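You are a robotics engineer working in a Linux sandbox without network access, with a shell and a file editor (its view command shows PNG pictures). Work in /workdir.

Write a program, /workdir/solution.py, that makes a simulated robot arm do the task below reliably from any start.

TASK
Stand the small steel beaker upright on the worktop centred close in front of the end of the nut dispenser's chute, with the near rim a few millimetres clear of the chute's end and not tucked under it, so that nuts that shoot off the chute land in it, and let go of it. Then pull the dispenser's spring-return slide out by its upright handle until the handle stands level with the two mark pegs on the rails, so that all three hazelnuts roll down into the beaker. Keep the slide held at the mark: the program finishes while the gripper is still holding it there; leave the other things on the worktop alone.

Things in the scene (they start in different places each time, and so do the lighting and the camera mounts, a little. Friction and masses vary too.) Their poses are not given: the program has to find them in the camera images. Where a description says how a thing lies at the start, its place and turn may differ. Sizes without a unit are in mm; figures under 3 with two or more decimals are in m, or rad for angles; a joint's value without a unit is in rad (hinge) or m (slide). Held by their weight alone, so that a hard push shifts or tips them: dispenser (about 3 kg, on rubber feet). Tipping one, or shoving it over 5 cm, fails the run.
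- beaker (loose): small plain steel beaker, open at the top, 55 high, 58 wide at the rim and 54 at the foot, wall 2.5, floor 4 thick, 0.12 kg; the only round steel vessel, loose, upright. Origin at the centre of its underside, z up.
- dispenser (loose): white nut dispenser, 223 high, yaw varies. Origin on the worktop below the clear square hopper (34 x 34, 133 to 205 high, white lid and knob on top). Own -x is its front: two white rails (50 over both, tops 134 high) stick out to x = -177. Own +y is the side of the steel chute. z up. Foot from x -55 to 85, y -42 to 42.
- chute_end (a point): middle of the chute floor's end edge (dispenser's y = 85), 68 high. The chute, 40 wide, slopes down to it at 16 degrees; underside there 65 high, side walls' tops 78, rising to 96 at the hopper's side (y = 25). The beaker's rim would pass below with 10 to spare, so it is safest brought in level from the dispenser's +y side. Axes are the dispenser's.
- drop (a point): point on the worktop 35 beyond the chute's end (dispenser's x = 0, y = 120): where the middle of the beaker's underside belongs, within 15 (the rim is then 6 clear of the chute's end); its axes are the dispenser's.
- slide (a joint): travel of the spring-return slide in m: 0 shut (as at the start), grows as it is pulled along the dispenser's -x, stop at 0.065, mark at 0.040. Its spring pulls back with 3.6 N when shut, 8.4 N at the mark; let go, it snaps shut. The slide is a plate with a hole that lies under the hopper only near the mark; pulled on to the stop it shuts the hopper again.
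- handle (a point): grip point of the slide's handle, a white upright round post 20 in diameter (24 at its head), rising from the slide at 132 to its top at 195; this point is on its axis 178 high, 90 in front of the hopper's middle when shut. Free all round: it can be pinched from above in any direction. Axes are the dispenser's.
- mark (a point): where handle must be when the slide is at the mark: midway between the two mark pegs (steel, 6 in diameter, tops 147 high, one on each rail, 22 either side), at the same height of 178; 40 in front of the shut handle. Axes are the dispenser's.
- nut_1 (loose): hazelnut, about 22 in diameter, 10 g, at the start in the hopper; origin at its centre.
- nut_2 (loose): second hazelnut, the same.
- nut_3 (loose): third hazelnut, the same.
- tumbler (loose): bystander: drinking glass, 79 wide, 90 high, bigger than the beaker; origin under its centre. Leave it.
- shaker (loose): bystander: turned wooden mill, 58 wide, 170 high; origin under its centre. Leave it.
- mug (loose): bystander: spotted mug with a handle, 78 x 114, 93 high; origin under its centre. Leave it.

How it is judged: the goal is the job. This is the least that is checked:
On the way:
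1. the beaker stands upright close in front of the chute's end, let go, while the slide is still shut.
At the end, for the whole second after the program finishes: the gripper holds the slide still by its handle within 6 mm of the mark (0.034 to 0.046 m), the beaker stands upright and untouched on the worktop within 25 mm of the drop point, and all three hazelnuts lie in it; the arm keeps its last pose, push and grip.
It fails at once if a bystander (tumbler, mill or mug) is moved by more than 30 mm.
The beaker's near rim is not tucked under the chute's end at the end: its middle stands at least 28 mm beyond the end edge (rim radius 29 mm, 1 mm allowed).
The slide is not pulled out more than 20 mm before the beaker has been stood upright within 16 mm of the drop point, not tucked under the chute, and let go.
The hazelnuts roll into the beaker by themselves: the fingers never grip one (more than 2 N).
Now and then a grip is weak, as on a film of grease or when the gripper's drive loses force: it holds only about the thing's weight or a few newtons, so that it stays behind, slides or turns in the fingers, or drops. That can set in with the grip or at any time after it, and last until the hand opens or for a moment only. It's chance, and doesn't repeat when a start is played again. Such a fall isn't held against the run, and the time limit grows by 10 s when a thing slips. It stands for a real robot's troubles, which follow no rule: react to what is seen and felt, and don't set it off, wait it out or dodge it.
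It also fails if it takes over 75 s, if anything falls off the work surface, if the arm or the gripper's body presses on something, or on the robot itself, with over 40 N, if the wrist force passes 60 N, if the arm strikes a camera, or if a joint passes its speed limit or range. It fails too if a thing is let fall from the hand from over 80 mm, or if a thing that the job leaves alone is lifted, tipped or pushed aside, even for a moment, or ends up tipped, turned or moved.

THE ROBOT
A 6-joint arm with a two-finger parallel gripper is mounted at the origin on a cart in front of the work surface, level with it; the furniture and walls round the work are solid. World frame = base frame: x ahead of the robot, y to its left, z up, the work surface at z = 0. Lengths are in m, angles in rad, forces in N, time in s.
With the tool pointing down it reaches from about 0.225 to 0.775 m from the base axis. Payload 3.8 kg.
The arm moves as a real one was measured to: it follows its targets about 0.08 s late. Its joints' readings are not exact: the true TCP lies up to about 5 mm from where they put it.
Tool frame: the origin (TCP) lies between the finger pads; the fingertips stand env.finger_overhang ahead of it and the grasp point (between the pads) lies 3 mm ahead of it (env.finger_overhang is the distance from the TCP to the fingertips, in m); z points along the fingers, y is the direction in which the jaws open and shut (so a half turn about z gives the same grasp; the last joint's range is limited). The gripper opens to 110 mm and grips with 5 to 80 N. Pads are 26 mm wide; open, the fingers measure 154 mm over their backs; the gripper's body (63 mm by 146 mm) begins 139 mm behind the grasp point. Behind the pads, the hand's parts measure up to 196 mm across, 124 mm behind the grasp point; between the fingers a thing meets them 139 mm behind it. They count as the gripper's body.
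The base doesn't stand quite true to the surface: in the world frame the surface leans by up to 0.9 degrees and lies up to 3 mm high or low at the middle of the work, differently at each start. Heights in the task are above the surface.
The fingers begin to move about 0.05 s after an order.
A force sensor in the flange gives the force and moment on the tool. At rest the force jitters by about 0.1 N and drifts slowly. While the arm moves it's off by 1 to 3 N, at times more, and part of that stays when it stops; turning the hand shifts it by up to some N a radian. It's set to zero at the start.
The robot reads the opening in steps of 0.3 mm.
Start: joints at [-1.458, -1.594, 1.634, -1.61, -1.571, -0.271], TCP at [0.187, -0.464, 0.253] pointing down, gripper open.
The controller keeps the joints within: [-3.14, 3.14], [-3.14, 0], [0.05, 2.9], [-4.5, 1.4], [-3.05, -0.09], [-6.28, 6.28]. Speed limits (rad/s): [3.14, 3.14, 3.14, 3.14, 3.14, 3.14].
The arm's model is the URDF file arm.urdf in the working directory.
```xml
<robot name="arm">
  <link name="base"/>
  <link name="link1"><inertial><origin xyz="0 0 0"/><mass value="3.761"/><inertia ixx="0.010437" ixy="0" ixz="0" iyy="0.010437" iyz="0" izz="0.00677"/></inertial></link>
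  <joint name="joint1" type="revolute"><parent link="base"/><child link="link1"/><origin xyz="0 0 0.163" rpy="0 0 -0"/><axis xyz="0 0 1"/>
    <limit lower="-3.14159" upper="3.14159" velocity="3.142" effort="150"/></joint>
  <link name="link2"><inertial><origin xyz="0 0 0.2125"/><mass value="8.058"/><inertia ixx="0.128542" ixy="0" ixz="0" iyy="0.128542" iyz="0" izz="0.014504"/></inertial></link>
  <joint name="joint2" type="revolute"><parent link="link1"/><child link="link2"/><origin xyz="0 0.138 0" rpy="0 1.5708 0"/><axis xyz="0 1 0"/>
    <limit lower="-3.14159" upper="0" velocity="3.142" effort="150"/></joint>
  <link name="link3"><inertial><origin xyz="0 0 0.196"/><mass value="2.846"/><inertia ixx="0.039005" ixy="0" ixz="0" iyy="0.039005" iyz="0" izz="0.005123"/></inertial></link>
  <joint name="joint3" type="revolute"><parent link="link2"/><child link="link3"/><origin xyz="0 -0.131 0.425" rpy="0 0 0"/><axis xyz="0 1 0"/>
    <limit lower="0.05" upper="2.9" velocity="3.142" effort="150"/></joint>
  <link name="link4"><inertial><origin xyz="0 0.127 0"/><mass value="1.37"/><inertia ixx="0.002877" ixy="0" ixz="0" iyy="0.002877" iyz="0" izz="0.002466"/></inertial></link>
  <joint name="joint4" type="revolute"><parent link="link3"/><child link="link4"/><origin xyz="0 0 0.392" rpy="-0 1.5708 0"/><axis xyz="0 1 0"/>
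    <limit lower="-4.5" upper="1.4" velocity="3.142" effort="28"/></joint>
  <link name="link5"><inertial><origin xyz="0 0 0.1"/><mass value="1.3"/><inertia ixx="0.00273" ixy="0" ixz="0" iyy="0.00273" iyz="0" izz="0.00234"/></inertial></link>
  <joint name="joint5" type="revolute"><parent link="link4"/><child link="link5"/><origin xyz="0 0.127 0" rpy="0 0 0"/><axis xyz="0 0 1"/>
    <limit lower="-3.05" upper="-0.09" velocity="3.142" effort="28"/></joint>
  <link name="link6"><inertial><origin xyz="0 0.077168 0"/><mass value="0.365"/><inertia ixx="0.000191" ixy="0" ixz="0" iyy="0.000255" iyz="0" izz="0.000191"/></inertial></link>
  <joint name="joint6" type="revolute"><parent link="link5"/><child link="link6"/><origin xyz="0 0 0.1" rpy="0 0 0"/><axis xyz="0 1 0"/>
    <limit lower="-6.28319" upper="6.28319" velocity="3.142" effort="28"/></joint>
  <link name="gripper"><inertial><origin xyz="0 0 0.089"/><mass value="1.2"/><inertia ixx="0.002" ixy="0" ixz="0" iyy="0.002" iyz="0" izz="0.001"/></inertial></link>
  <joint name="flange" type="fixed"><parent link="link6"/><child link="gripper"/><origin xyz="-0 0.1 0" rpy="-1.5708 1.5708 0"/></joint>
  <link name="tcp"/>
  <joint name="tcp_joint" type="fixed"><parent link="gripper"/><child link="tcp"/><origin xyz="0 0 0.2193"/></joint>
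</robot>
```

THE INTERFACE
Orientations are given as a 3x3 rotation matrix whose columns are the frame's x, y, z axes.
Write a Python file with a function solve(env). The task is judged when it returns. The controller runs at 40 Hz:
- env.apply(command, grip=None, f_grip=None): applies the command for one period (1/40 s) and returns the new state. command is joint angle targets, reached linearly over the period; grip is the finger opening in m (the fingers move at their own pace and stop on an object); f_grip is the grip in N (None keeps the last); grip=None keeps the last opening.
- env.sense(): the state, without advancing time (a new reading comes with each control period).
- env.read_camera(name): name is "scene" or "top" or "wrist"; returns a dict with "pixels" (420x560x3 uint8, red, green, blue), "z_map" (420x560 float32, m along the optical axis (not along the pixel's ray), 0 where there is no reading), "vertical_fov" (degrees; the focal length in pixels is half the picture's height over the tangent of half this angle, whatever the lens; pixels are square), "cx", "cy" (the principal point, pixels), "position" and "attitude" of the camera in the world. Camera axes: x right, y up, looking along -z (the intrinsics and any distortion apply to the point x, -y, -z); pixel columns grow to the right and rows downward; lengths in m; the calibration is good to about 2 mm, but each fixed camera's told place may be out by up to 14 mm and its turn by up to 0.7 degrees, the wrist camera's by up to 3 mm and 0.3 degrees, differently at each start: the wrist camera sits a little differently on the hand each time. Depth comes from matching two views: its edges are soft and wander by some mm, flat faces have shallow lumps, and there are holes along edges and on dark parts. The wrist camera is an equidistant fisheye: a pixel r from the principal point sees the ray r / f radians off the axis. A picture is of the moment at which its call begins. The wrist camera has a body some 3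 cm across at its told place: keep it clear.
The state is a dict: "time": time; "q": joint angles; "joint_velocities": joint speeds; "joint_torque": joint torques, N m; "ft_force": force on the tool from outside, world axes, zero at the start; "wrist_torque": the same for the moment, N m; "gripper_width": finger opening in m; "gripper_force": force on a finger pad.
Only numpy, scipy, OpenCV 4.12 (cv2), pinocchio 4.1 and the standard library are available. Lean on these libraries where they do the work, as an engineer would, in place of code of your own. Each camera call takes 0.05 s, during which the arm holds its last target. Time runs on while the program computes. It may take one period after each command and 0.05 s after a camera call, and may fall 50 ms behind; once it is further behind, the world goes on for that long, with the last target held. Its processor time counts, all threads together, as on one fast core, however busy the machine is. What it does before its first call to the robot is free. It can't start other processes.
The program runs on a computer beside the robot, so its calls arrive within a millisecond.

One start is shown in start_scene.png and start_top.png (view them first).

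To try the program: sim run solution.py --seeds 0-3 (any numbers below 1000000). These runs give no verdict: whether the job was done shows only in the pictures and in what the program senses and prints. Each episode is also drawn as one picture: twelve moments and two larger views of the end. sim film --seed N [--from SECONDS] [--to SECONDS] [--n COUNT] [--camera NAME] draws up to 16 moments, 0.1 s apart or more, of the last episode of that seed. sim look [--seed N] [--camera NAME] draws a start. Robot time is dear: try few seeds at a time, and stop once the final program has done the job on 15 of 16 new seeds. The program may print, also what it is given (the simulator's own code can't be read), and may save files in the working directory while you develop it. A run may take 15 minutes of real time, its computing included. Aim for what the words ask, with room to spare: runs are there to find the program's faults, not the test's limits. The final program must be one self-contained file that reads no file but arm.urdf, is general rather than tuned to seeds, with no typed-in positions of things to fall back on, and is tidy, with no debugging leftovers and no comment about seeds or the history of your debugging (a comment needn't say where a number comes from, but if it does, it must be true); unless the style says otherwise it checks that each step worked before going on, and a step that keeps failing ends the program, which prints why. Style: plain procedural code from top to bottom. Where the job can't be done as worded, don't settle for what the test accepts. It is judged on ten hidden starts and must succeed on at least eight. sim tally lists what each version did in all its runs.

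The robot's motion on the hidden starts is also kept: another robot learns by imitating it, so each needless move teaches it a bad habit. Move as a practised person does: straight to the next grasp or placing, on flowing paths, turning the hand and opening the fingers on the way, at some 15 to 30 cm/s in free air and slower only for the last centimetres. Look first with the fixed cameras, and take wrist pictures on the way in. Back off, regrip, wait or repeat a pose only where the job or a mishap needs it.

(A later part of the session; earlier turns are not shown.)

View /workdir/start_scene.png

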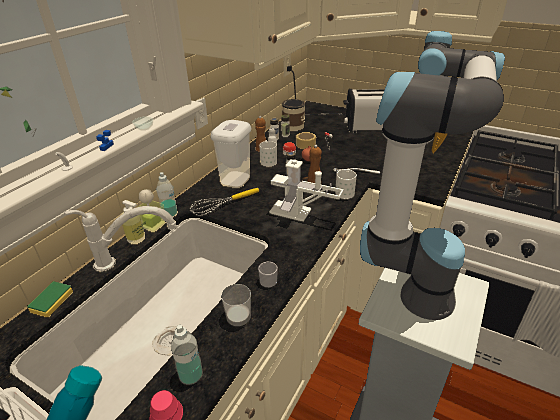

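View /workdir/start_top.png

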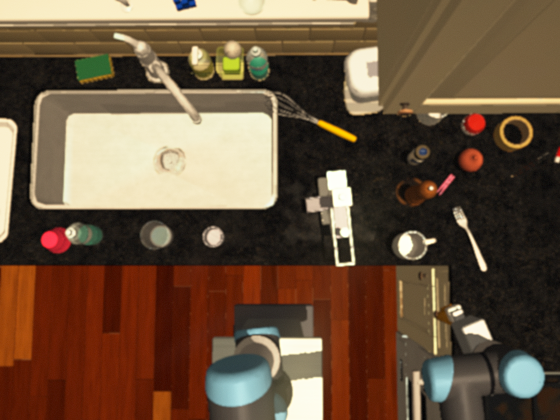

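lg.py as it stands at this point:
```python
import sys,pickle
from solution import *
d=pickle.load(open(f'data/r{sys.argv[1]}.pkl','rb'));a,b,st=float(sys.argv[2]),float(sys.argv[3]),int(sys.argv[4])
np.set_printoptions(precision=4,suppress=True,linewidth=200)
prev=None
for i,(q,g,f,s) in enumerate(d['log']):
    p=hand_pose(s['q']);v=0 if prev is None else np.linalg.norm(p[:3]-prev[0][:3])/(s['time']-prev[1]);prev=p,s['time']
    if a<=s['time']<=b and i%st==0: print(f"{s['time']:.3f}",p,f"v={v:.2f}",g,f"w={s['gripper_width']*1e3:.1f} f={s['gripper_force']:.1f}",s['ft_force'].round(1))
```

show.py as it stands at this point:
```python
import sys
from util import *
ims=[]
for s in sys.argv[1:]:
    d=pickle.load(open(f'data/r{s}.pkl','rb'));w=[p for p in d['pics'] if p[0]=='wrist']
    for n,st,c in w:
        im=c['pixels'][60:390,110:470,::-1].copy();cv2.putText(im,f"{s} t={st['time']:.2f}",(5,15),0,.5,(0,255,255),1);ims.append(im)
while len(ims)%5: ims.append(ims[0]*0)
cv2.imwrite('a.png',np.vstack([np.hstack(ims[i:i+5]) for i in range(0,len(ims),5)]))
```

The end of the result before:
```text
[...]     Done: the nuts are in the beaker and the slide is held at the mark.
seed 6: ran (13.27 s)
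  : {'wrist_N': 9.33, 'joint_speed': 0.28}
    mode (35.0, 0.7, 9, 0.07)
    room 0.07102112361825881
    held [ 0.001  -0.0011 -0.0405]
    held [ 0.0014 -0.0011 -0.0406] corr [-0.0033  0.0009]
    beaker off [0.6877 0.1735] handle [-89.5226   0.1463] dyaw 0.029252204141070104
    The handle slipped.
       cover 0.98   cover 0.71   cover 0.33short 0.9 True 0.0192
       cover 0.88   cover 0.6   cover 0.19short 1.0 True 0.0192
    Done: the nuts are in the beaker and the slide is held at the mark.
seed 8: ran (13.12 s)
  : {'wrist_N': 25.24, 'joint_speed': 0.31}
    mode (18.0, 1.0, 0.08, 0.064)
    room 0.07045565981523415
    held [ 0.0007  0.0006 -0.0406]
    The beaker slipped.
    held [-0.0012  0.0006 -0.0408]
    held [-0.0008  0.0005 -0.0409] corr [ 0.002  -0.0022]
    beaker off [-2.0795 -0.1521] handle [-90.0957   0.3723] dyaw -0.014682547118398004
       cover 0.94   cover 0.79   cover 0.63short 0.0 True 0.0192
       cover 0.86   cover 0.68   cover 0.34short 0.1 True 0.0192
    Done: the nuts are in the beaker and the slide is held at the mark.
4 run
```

```bash
cd /workdir; python lg.py 5 3.7 6.2 1 | cut -c1-130; python lg.py 5 9.9 11.5 2| cut -c1-130; python lg.py 8 4.4 5.8 1| cut -c1-130;python show.py 5 6
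```

View /workdir/a.png

```text
3.700 [0.4776 0.1037 0.041  1.5091 0.    ] v=0.00 0.0 w=54.7 f=18.0 [ 1.3 -7.9 -0.6]
3.725 [0.4776 0.1037 0.0409 1.5091 0.    ] v=0.00 0.0 w=54.7 f=18.0 [ 1.5 -8.1 -0.3]
3.750 [0.4776 0.1037 0.041  1.5091 0.    ] v=0.00 None w=54.7 f=18.0 [ 1.4 -7.9 -0.4]
3.775 [0.4776 0.1037 0.041  1.5091 0.    ] v=0.00 None w=54.7 f=18.0 [ 1.4 -8.2 -1.4]
3.800 [0.4776 0.1037 0.041  1.5091 0.    ] v=0.00 None w=54.7 f=18.0 [ 1.3 -8.2 -1.4]
3.825 [ 0.4775  0.1037  0.0411  1.5091 -0.    ] v=0.01 None w=54.7 f=18.0 [ 1.1 -8.1 -2. ]
3.850 [ 0.4775  0.1037  0.0414  1.5091 -0.    ] v=0.01 None w=54.7 f=18.0 [ 0.9 -8.7 -2.1]
3.875 [ 0.4775  0.1037  0.0419  1.5091 -0.    ] v=0.02 None w=54.7 f=18.0 [ 1.3 -8.  -2.2]
3.900 [ 0.4774  0.1037  0.0428  1.5091 -0.    ] v=0.03 0.0585 w=54.7 f=18.0 [ 1.1 -7.5 -3. ]
3.925 [ 0.4774  0.1037  0.044   1.509  -0.    ] v=0.05 0.0585 w=54.7 f=18.0 [ 0.5 -8.1 -2.7]
3.950 [ 0.4774  0.1036  0.0455  1.509  -0.    ] v=0.06 0.0585 w=56.1 f=1.5 [ 0.1 -7.7 -1.9]
3.975 [ 0.4774  0.1035  0.0474  1.509  -0.    ] v=0.08 0.0585 w=57.1 f=0.2 [ 1.1 -7.9 -0.4]
4.000 [ 0.4776  0.1034  0.0492  1.509  -0.    ] v=0.07 0.0585 w=57.8 f=0.0 [ 2.  -7.9  1.3]
4.025 [ 0.4779  0.1033  0.0504  1.5091 -0.    ] v=0.05 0.0585 w=58.1 f=0.1 [ 1.5 -8.1  1.8]
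4.050 [0.478  0.1032 0.0509 1.5091 0.    ] v=0.02 0.0585 w=58.1 f=0.3 [ 1.2 -8.2  1.1]
4.075 [0.4781 0.1032 0.051  1.5091 0.    ] v=0.00 0.0585 w=58.5 f=0.0 [ 1.6 -7.9  1.4]
4.100 [ 0.4781  0.1032  0.0506  1.5091 -0.    ] v=0.02 0.0585 w=58.5 f=0.0 [ 1.1 -8.   1.4]
4.125 [0.4781 0.1032 0.0498 1.5091 0.    ] v=0.03 0.0585 w=58.5 f=0.0 [ 1.  -7.8  0.8]
4.150 [0.478  0.1032 0.0488 1.5091 0.    ] v=0.04 0.0585 w=58.5 f=0.0 [ 1.  -8.4  0.4]
4.175 [0.4779 0.1032 0.0474 1.5091 0.    ] v=0.05 0.0585 w=58.5 f=0.0 [ 1.  -8.3  0.9]
4.200 [0.4779 0.1032 0.046  1.5091 0.    ] v=0.06 0.0585 w=58.5 f=0.0 [ 0.7 -8.2  0.3]
4.225 [0.4778 0.1032 0.0446 1.5091 0.    ] v=0.05 0.0585 w=58.5 f=0.0 [ 1.5 -8.1 -0.3]
4.250 [0.4778 0.1032 0.0434 1.5091 0.    ] v=0.05 0.0585 w=58.5 f=0.0 [ 1.5 -7.3 -0. ]
4.275 [0.4777 0.1032 0.0425 1.5091 0.    ] v=0.04 0.0585 w=58.5 f=0.0 [ 0.6 -7.4 -0.6]
4.300 [0.4777 0.1032 0.0418 1.5091 0.    ] v=0.03 0.0585 w=58.5 f=0.0 [ 0.2 -8.1 -0.1]
4.325 [0.4776 0.1032 0.0413 1.5091 0.    ] v=0.02 0.0585 w=58.5 f=0.0 [ 1.2 -7.9 -0.1]
4.350 [0.4776 0.1032 0.0411 1.5091 0.    ] v=0.01 0.082 w=58.5 f=0.0 [ 1.3 -7.8  0.2]
4.375 [0.4777 0.1032 0.041  1.5091 0.    ] v=0.00 0.082 w=58.5 f=0.0 [ 1.2 -8.1  0.1]
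4.400 [0.4777 0.1032 0.0409 1.5091 0.    ] v=0.00 0.082 w=61.6 f=0.0 [ 1.6 -7.9  0.6]
4.425 [0.4777 0.1032 0.0409 1.5091 0.    ] v=0.00 0.082 w=67.7 f=0.0 [ 1.8 -8.   0.5]
4.450 [0.4777 0.1032 0.0409 1.5091 0.    ] v=0.00 0.082 w=73.5 f=0.0 [ 1.3 -7.6  0.7]
4.475 [0.4777 0.1032 0.0409 1.5091 0.    ] v=0.00 0.082 w=77.0 f=0.0 [ 1.1 -7.4  0.6]
4.500 [0.4778 0.1032 0.0409 1.5091 0.    ] v=0.00 None w=79.0 f=0.0 [ 1.3 -7.8  0.4]
4.525 [0.4778 0.1032 0.041  1.5091 0.    ] v=0.00 None w=80.4 f=0.0 [ 1.1 -8.   0.9]
4.550 [0.4778 0.1032 0.041  1.5091 0.    ] v=0.00 None w=81.1 f=0.0 [ 1.4 -7.9  0.6]
4.575 [0.4778 0.1032 0.041  1.5091 0.    ] v=0.00 None w=81.4 f=0.0 [ 1.2 -7.8  0.7]
4.650 [0.4778 0.1032 0.041  1.5091 0.    ] v=0.00 0.0 w=81.7 f=0.0 [ 1.2 -8.   0.4]
4.675 [0.4778 0.1032 0.041  1.5091 0.    ] v=0.00 0.0 w=82.1 f=0.0 [ 1.2 -7.9  0.7]
4.700 [0.4778 0.1032 0.041  1.5091 0.    ] v=0.00 0.0 w=79.0 f=0.0 [ 1.  -8.1  0.9]
4.725 [0.4778 0.1032 0.041  1.5091 0.    ] v=0.00 0.0 w=72.8 f=0.0 [ 1.2 -8.1  0.5]
4.750 [0.4778 0.1032 0.041  1.5091 0.    ] v=0.00 0.0 w=65.0 f=0.0 [ 1.1 -8.   0.6]
4.775 [0.4778 0.1032 0.041  1.5091 0.    ] v=0.00 0.0 w=56.1 f=1.2 [ 0.6 -7.9  1.4]
4.800 [0.4778 0.1032 0.041  1.5091 0.    ] v=0.00 0.0 w=54.7 f=18.0 [ 1.  -8.   0.4]
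4.825 [0.4778 0.1032 0.041  1.5091 0.    ] v=0.00 0.0 w=54.7 f=18.0 [ 1.1 -7.6  0.6]
4.850 [0.4778 0.1032 0.041  1.5091 0.    ] v=0.00 0.0 w=54.7 f=18.0 [ 1.2 -8.   0.6]
4.875 [0.4778 0.1032 0.041  1.5091 0.    ] v=0.00 None w=54.7 f=18.0 [ 1.1 -8.4  0.6]
4.900 [0.4778 0.1032 0.041  1.5091 0.    ] v=0.00 None w=54.7 f=18.0 [ 1.5 -7.8  0.1]
4.925 [0.4777 0.1032 0.041  1.5091 0.    ] v=0.00 None w=54.7 f=18.0 [ 1.1 -7.7 -0.8]
4.950 [0.4777 0.1032 0.0411 1.5091 0.    ] v=0.01 None w=54.7 f=18.0 [ 1.  -7.3 -0.8]
4.975 [ 0.4776  0.1032  0.0414  1.5091 -0.    ] v=0.01 None w=54.7 f=18.0 [ 0.7 -7.5 -1.6]
5.000 [ 0.4776  0.1032  0.0419  1.5091 -0.    ] v=0.02 None w=54.7 f=18.0 [ 0.7 -7.5 -1.5]
5.025 [ 0.4775  0.1032  0.0428  1.5091 -0.    ] v=0.03 None w=54.7 f=18.0 [ 1.2 -6.7 -1.8]
5.050 [ 0.4775  0.1032  0.044   1.5091 -0.    ] v=0.05 None w=54.7 f=18.0 [ 0.8 -6.7 -2.4]
5.075 [ 0.4775  0.1031  0.0455  1.5091 -0.    ] v=0.06 None w=54.7 f=18.0 [ 0.9 -5.9 -2.2]
5.100 [ 0.4775  0.103   0.0474  1.5091 -0.    ] v=0.08 None w=54.7 f=18.0 [ 1.4 -5.5 -2. ]
5.125 [ 0.4776  0.1027  0.0496  1.5092 -0.0001] v=0.09 None w=54.7 f=18.0 [ 1.8 -6.4 -1.2]
5.150 [ 0.4778  0.1021  0.0518  1.5093 -0.0001] v=0.09 None w=54.4 f=10.9 [ 1.9 -6.   0.1]
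5.175 [ 0.4782  0.101   0.0539  1.5094 -0.0002] v=0.10 None w=54.7 f=8.2 [ 1.3 -6.7  0.4]
5.250 [0.4794 0.0968 0.0578 1.5092 0.0001] v=0.08 None w=54.7 f=7.0 [ 1.6 -7.7  0.3]
5.275 [ 0.4796  0.0957  0.0582  1.5092 -0.    ] v=0.05 None w=54.7 f=7.0 [ 1.  -7.2 -0.6]
5.300 [0.4798 0.0946 0.0585 1.5091 0.    ] v=0.05 None w=54.7 f=7.0 [ 1.9 -9.1 -1.8]
5.325 [0.48   0.0937 0.0586 1.509  0.0001] v=0.03 None w=54.7 f=7.0 [ 2.2 -8.6 -1. ]
5.350 [0.4801 0.0932 0.0586 1.5089 0.0001] v=0.02 None w=54.7 f=7.0 [ 1.7 -8.1 -1. ]
5.375 [0.4801 0.093  0.0583 1.5088 0.0001] v=0.01 None w=54.7 f=7.0 [ 1.2 -7.9 -0.8]
5.400 [0.4802 0.0929 0.0578 1.5089 0.0001] v=0.02 None w=54.7 f=7.0 [ 1.5 -7.8 -1.3]
5.425 [0.4802 0.0928 0.057  1.5089 0.    ] v=0.03 None w=54.7 f=7.0 [ 1.  -7.9 -1. ]
5.450 [0.4802 0.0928 0.0559 1.5089 0.    ] v=0.04 None w=54.7 f=7.0 [ 1.6 -7.9 -1.8]
5.475 [0.4801 0.0928 0.0545 1.509  0.    ] v=0.06 None w=54.7 f=7.0 [ 1.6 -8.2 -1.7]
5.500 [0.4801 0.0928 0.0529 1.509  0.    ] v=0.06 None w=54.7 f=7.0 [ 1.4 -8.  -0.8]
5.525 [0.4801 0.0928 0.0513 1.509  0.    ] v=0.07 None w=54.7 f=7.0 [ 1.6 -8.  -1. ]
5.550 [ 0.4801  0.0928  0.0496  1.509  -0.    ] v=0.07 None w=54.7 f=7.0 [ 2.2 -8.1 -1.8]
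5.575 [ 0.48    0.0928  0.0479  1.5091 -0.    ] v=0.07 None w=54.7 f=7.0 [ 2.2 -8.1 -1.6]
5.600 [ 0.48    0.0928  0.0463  1.5091 -0.    ] v=0.06 None w=54.7 f=7.0 [ 2.3 -8.2 -2. ]
5.625 [ 0.4799  0.0929  0.0449  1.5091 -0.    ] v=0.06 None w=54.7 f=7.0 [ 1.1 -8.2 -2.2]
5.650 [ 0.4799  0.0929  0.0437  1.5091 -0.    ] v=0.05 None w=54.7 f=7.0 [ 0.4 -8.2 -2.3]
5.675 [ 0.4799  0.0929  0.0428  1.5091 -0.    ] v=0.04 None w=54.7 f=7.0 [ 1.1 -8.7 -2.4]
5.700 [ 0.4798  0.0929  0.0421  1.509  -0.    ] v=0.03 None w=54.7 f=7.0 [ 1.8 -8.4 -1.8]
5.725 [ 0.4798  0.0929  0.0417  1.509  -0.    ] v=0.02 0.082 w=54.7 f=7.0 [ 1.8 -7.6 -1.4]
5.750 [ 0.4798  0.0929  0.0415  1.5091 -0.    ] v=0.01 0.082 w=54.0 f=18.0 [ 1.8 -7.8 -1.1]
5.775 [ 0.4799  0.0929  0.0414  1.5091 -0.    ] v=0.00 0.082 w=57.1 f=0.0 [ 1.6 -7.9 -0.1]
5.800 [ 0.4799  0.0928  0.0414  1.5091 -0.    ] v=0.00 0.082 w=63.3 f=0.0 [ 1.6 -8.3  0.4]
5.825 [ 0.48    0.0928  0.0414  1.5091 -0.    ] v=0.00 0.082 w=70.5 f=0.0 [ 1.5 -8.3  0.5]
5.850 [ 0.48    0.0928  0.0415  1.5091 -0.    ] v=0.00 0.082 w=75.2 f=0.0 [ 1.6 -8.5  0.6]
5.875 [0.48   0.0928 0.0415 1.5091 0.    ] v=0.00 None w=78.0 f=0.0 [ 1.2 -8.5  0.3]
5.900 [0.48   0.0928 0.0415 1.5091 0.    ] v=0.00 None w=79.7 f=0.0 [ 1.5 -8.4  0.2]
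5.925 [0.48   0.0928 0.0415 1.5091 0.    ] v=0.00 None w=80.7 f=0.0 [ 1.5 -8.2  0.2]
5.950 [0.48   0.0928 0.0415 1.5091 0.    ] v=0.00 None w=81.1 f=0.0 [ 1.4 -8.3  0.1]
6.025 [0.48   0.0928 0.0415 1.5091 0.    ] v=0.00 0.0 w=81.7 f=0.0 [ 1.2 -7.9  0.3]
6.050 [0.4801 0.0928 0.0415 1.5091 0.    ] v=0.00 0.0 w=81.7 f=0.0 [ 1.7 -8.   0. ]
6.075 [0.4801 0.0928 0.0415 1.5091 0.    ] v=0.00 0.0 w=79.0 f=0.0 [ 1.5 -8.2  0.3]
6.100 [0.48   0.0928 0.0415 1.5091 0.    ] v=0.00 0.0 w=72.8 f=0.0 [ 1.2 -7.9  0.5]
6.125 [0.48   0.0928 0.0415 1.5091 0.    ] v=0.00 0.0 w=65.0 f=0.0 [ 1.5 -8.2  0.4]
6.150 [0.48   0.0928 0.0415 1.5091 0.    ] v=0.00 0.0 w=56.1 f=1.1 [ 1.1 -8.2  1.6]
6.175 [0.4801 0.0928 0.0415 1.5091 0.    ] v=0.00 0.0 w=54.0 f=18.0 [ 1.4 -8.6  0.4]
6.200 [0.4801 0.0928 0.0415 1.5091 0.    ] v=0.00 0.0 w=54.0 f=18.0 [ 1.  -8.3  0.3]
9.925 [ 0.4504 -0.2315  0.1813  1.5086 -0.0001] v=0.10 None w=58.1 f=0.0 [ 1.7 -7.8 -0. ]
9.975 [ 0.4502 -0.2354  0.1804  1.5087 -0.0002] v=0.08 None w=58.1 f=0.0 [ 1.3 -7.7  0.2]
10.025 [ 0.45   -0.2389  0.1796  1.5088 -0.0001] v=0.07 None w=58.1 f=0.0 [ 0.7 -7.7  0.4]
10.075 [ 0.4499 -0.2423  0.1788  1.5089 -0.0001] v=0.07 None w=58.1 f=0.0 [ 0.9 -8.2  0. ]
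10.125 [ 0.4497 -0.2455  0.1781  1.509   0.    ] v=0.06 None w=58.1 f=0.0 [ 1.5 -7.7  0. ]
10.175 [ 0.4495 -0.2481  0.1775  1.5089  0.    ] v=0.05 None w=58.1 f=0.0 [ 0.9 -8.4  0.4]
10.225 [ 0.4494 -0.2498  0.177   1.5088 -0.    ] v=0.03 None w=58.1 f=0.0 [ 1.4 -8.3 -0.6]
10.275 [ 0.4493 -0.2506  0.1769  1.5088 -0.0001] v=0.01 0.0 w=58.1 f=0.0 [ 1.  -8.1 -0.8]
10.325 [ 0.4493 -0.2508  0.1768  1.5089 -0.0001] v=0.00 0.0 w=55.1 f=0.0 [ 1.7 -7.7 -0.1]
10.375 [ 0.4493 -0.2509  0.1768  1.509  -0.0001] v=0.00 0.0 w=41.0 f=0.0 [ 1.4 -8.1 -0.1]
10.425 [ 0.4493 -0.2509  0.1768  1.509  -0.    ] v=0.00 0.0 w=22.6 f=2.0 [ 2.6 -7.9 -1.3]
10.475 [ 0.4496 -0.2508  0.1769  1.5091 -0.    ] v=0.00 0.0 w=17.1 f=34.9 [ 4.4 -7.9 -1.5]
10.525 [ 0.4496 -0.2508  0.1769  1.5091 -0.    ] v=0.00 None w=17.1 f=34.9 [ 4.2 -8.2 -1.2]
10.575 [ 0.4496 -0.2508  0.1769  1.5092 -0.    ] v=0.00 None w=17.1 f=34.9 [ 5.2 -8.1 -2. ]
10.625 [ 0.4492 -0.2508  0.1769  1.5092 -0.    ] v=0.01 None w=17.1 f=34.9 [ 6.5 -7.7 -2.4]
10.675 [ 0.4478 -0.2508  0.1768  1.5093 -0.0002] v=0.03 None w=17.1 f=34.9 [ 6.6 -8.2 -1.8]
10.725 [ 0.4453 -0.2508  0.1768  1.5094 -0.0002] v=0.06 None w=17.1 f=34.9 [ 7.9 -8.7 -2.4]
10.775 [ 0.4418 -0.2508  0.1768  1.5094 -0.0002] v=0.07 None w=17.1 f=34.9 [ 7.4 -8.7 -2.8]
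10.825 [ 0.438  -0.2508  0.1768  1.5094 -0.0003] v=0.08 None w=17.1 f=34.9 [ 7.8 -7.8 -3.3]
10.875 [ 0.434  -0.2508  0.1768  1.5094 -0.0003] v=0.08 None w=17.1 f=34.9 [ 7.8 -9.2 -4. ]
10.925 [ 0.43   -0.2508  0.1768  1.5093 -0.0003] v=0.08 None w=17.1 f=34.9 [ 7.4 -8.5 -4.2]
10.975 [ 0.4261 -0.2507  0.1768  1.5093 -0.0004] v=0.08 None w=17.1 f=34.9 [ 8.7 -8.2 -4.1]
11.025 [ 0.4225 -0.2507  0.1768  1.5093 -0.0004] v=0.07 None w=17.1 f=34.9 [ 8.5 -8.2 -3.8]
11.075 [ 0.4194 -0.2507  0.1768  1.5093 -0.0004] v=0.06 None w=17.1 f=34.9 [ 9.9 -8.1 -4.9]
11.125 [ 0.4168 -0.2507  0.1768  1.5093 -0.0004] v=0.05 None w=17.1 f=34.9 [10.  -8.8 -6. ]
11.175 [ 0.4143 -0.2507  0.1768  1.5093 -0.0005] v=0.05 None w=17.1 f=34.9 [ 9.8 -8.4 -6.1]
11.225 [ 0.4122 -0.2507  0.1768  1.5093 -0.0005] v=0.04 None w=17.1 f=34.9 [10.3 -9.5 -6.1]
11.275 [ 0.4109 -0.2507  0.1769  1.5093 -0.0004] v=0.02 None w=17.1 f=34.9 [10.2 -8.5 -5.6]
11.325 [ 0.4103 -0.2507  0.1769  1.5093 -0.0004] v=0.01 None w=17.1 f=35.0 [10.2 -8.4 -3.3]
11.375 [ 0.4102 -0.2507  0.177   1.5093 -0.0002] v=0.00 None w=17.1 f=35.0 [ 9.4 -7.8 -2. ]
11.425 [ 0.4101 -0.2508  0.1771  1.5093 -0.0001] v=0.00 None w=17.1 f=35.1 [ 9.4 -7.8 -1.3]
11.475 [ 0.4102 -0.2508  0.1771  1.5094 -0.    ] v=0.00 None w=17.1 f=35.1 [ 8.9 -7.6 -0.6]
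4.400 [ 0.4265  0.1142  0.0608  1.9327 -0.0002] v=0.22 None w=55.4 f=18.0 [ 8.5 14.2 -0.9]
4.425 [ 0.4287  0.109   0.0608  1.9326 -0.0002] v=0.23 None w=55.4 f=18.0 [ 8.8 12.9 -1.6]
4.450 [ 0.4309  0.1035  0.0609  1.9325 -0.0001] v=0.23 None w=55.4 f=18.0 [ 9.9 12.5 -0.8]
4.475 [ 0.4332  0.0981  0.0609  1.9324 -0.0001] v=0.24 None w=55.4 f=18.0 [ 7.3 12.1 -1.1]
4.500 [ 0.4355  0.0925  0.0609  1.9324 -0.0001] v=0.24 None w=55.4 f=18.0 [ 9.1 12.  -1. ]
4.525 [ 0.4378  0.087   0.0609  1.9323 -0.0001] v=0.24 None w=55.4 f=18.0 [ 8.  13.3 -2. ]
4.550 [ 0.4401  0.0814  0.0609  1.9322 -0.0001] v=0.24 None w=55.4 f=18.0 [ 7.8 13.7 -0.7]
4.575 [ 0.4424  0.0759  0.0609  1.9322 -0.0001] v=0.24 None w=55.4 f=18.0 [ 9.2 13.2 -0.4]
4.600 [ 0.4447  0.0703  0.0609  1.9322 -0.0001] v=0.24 0.064 w=55.4 f=18.0 [ 8.3 13.2  1. ]
4.625 [ 0.447   0.0648  0.0609  1.9321 -0.0001] v=0.24 0.064 w=55.4 f=18.0 [ 9.5 12.7 -0.7]
4.650 [ 0.4493  0.0592  0.0609  1.9321 -0.0001] v=0.24 0.064 w=58.1 f=0.2 [ 8.9 13.2 -0.3]
4.675 [ 0.4516  0.0538  0.061   1.9321 -0.    ] v=0.24 0.0 w=60.5 f=0.0 [10.4 12.5  1.2]
4.700 [0.4535 0.0492 0.061  1.9317 0.0003] v=0.20 None w=61.9 f=0.0 [10.7 10.  -0.3]
4.725 [0.4547 0.0463 0.061  1.9312 0.0006] v=0.13 None w=59.9 f=0.2 [ 9.   8.6 -1.5]
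4.750 [0.4554 0.0447 0.0609 1.9309 0.0006] v=0.07 None w=55.4 f=19.8 [ 8.1  9.8 -0.3]
4.775 [0.4557 0.044  0.0606 1.9309 0.0005] v=0.03 None w=55.4 f=18.0 [ 9.5 13.7  4.6]
4.800 [0.456  0.0437 0.0602 1.931  0.0004] v=0.02 None w=55.4 f=18.4 [ 9.  15.2  9.6]
4.825 [0.4563 0.0437 0.0596 1.9313 0.0005] v=0.03 None w=55.4 f=19.0 [ 9.5 16.8 15.7]
4.850 [0.4566 0.0437 0.0587 1.9316 0.0008] v=0.04 None w=55.4 f=17.9 [10.9 16.1 13.6]
4.875 [0.4568 0.0437 0.0575 1.9318 0.001 ] v=0.05 None w=55.4 f=17.9 [11.9 15.6 15. ]
4.900 [0.457  0.0437 0.0562 1.9319 0.0014] v=0.05 None w=55.4 f=17.9 [ 7.3 14.9 24.7]
4.925 [0.457  0.0436 0.0548 1.932  0.0018] v=0.06 None w=55.4 f=17.9 [ 6.1 14.5 24.6]
4.950 [0.4571 0.0435 0.0532 1.932  0.0022] v=0.06 None w=55.4 f=18.0 [ 5.9 14.1 24.6]
4.975 [0.4571 0.0434 0.0516 1.932  0.0024] v=0.06 None w=55.4 f=18.0 [ 5.6 12.7 24.8]
5.000 [0.4571 0.0434 0.05   1.932  0.0025] v=0.06 None w=55.4 f=18.0 [ 6.1 12.7 24.6]
5.025 [0.4571 0.0434 0.0485 1.932  0.0026] v=0.06 None w=55.4 f=18.0 [ 6.8 11.8 25. ]
5.050 [0.4571 0.0434 0.0473 1.932  0.0026] v=0.05 None w=55.4 f=18.0 [ 6.5 12.4 25.1]
5.075 [0.4572 0.0433 0.0464 1.932  0.0027] v=0.04 None w=55.4 f=18.0 [ 6.8 12.4 24.7]
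5.100 [0.4572 0.0433 0.0456 1.932  0.0027] v=0.03 None w=55.4 f=18.0 [ 7.6 12.2 25.1]
5.125 [0.4572 0.0433 0.0451 1.932  0.0027] v=0.02 None w=55.4 f=18.0 [ 7.4 12.3 25.2]
5.150 [0.4572 0.0433 0.0448 1.932  0.0027] v=0.01 0.082 w=55.4 f=18.0 [ 7.8 11.8 25.6]
5.175 [0.4572 0.0433 0.0447 1.932  0.0028] v=0.01 0.082 w=55.4 f=18.0 [ 7.3 12.1 26. ]
5.200 [0.457  0.0434 0.0444 1.932  0.0024] v=0.01 0.082 w=58.5 f=0.1 [10.  12.7  1.1]
5.225 [0.4564 0.0436 0.0438 1.9321 0.0012] v=0.04 0.082 w=64.6 f=0.0 [ 9.3 13.1  0.1]
5.250 [0.456  0.0437 0.0434 1.9321 0.0005] v=0.02 0.082 w=71.5 f=0.0 [ 8.9 12.9 -0.3]
5.275 [0.4558 0.0437 0.0432 1.9321 0.0002] v=0.01 0.082 w=75.9 f=0.0 [ 8.9 13.  -0.1]
5.300 [0.4557 0.0437 0.0431 1.9321 0.0001] v=0.00 None w=78.3 f=0.0 [ 9.2 12.3  0.1]
5.325 [0.4557 0.0437 0.0431 1.9321 0.    ] v=0.00 None w=79.7 f=0.0 [ 9.3 12.3 -0.1]
5.350 [0.4557 0.0437 0.043  1.9321 0.    ] v=0.00 None w=80.7 f=0.0 [ 9.  12.2  0. ]
5.375 [0.4557 0.0437 0.043  1.9321 0.    ] v=0.00 None w=81.4 f=0.0 [ 8.9 12.1  0.1]
5.450 [0.4557 0.0437 0.043  1.9321 0.    ] v=0.00 0.0 w=81.7 f=0.0 [ 9.2 12.4  0.3]
5.475 [0.4557 0.0437 0.043  1.9321 0.    ] v=0.00 0.0 w=81.7 f=0.0 [ 9.3 12.1  0.1]
5.500 [0.4557 0.0437 0.043  1.9321 0.    ] v=0.00 0.0 w=79.0 f=0.0 [ 9.4 12.2  0. ]
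5.525 [0.4557 0.0437 0.043  1.9321 0.    ] v=0.00 0.0 w=72.8 f=0.0 [ 9.3 12.1  0.5]
5.550 [0.4557 0.0437 0.043  1.9321 0.    ] v=0.00 0.0 w=65.0 f=0.0 [ 9.6 12.6  0.5]
5.575 [ 0.4558  0.0437  0.043   1.9321 -0.    ] v=0.00 0.0 w=56.1 f=6.3 [12.5 14.8  2.2]
5.600 [0.4557 0.0437 0.043  1.9321 0.    ] v=0.00 0.0 w=55.4 f=18.0 [10.1 12.3  0.5]
5.625 [0.4557 0.0437 0.043  1.9321 0.    ] v=0.00 0.0 w=55.4 f=18.0 [ 9.6 12.6  0.1]
5.650 [0.4557 0.0437 0.043  1.9321 0.    ] v=0.00 0.0 w=55.4 f=18.0 [ 9.3 12.5  0.2]
5.675 [0.4557 0.0437 0.043  1.9321 0.    ] v=0.00 None w=55.4 f=18.0 [ 9.3 12.2  0. ]
5.700 [0.4557 0.0437 0.043  1.9321 0.    ] v=0.00 None w=55.4 f=18.0 [ 9.3 12.4 -0.2]
5.725 [ 0.4557  0.0437  0.0431  1.9321 -0.    ] v=0.00 None w=55.4 f=18.0 [ 9.5 12.3 -1.3]
5.750 [ 0.4556  0.0437  0.0432  1.9321 -0.0002] v=0.01 None w=55.4 f=18.0 [ 9.2 12.2 -1.7]
5.775 [ 0.4556  0.0438  0.0434  1.9321 -0.0003] v=0.01 None w=55.4 f=18.0 [ 9.4 12.5 -1.6]
5.800 [ 0.4555  0.0438  0.0439  1.9321 -0.0004] v=0.02 None w=55.4 f=18.0 [ 9.6 13.4 -2.2]
```

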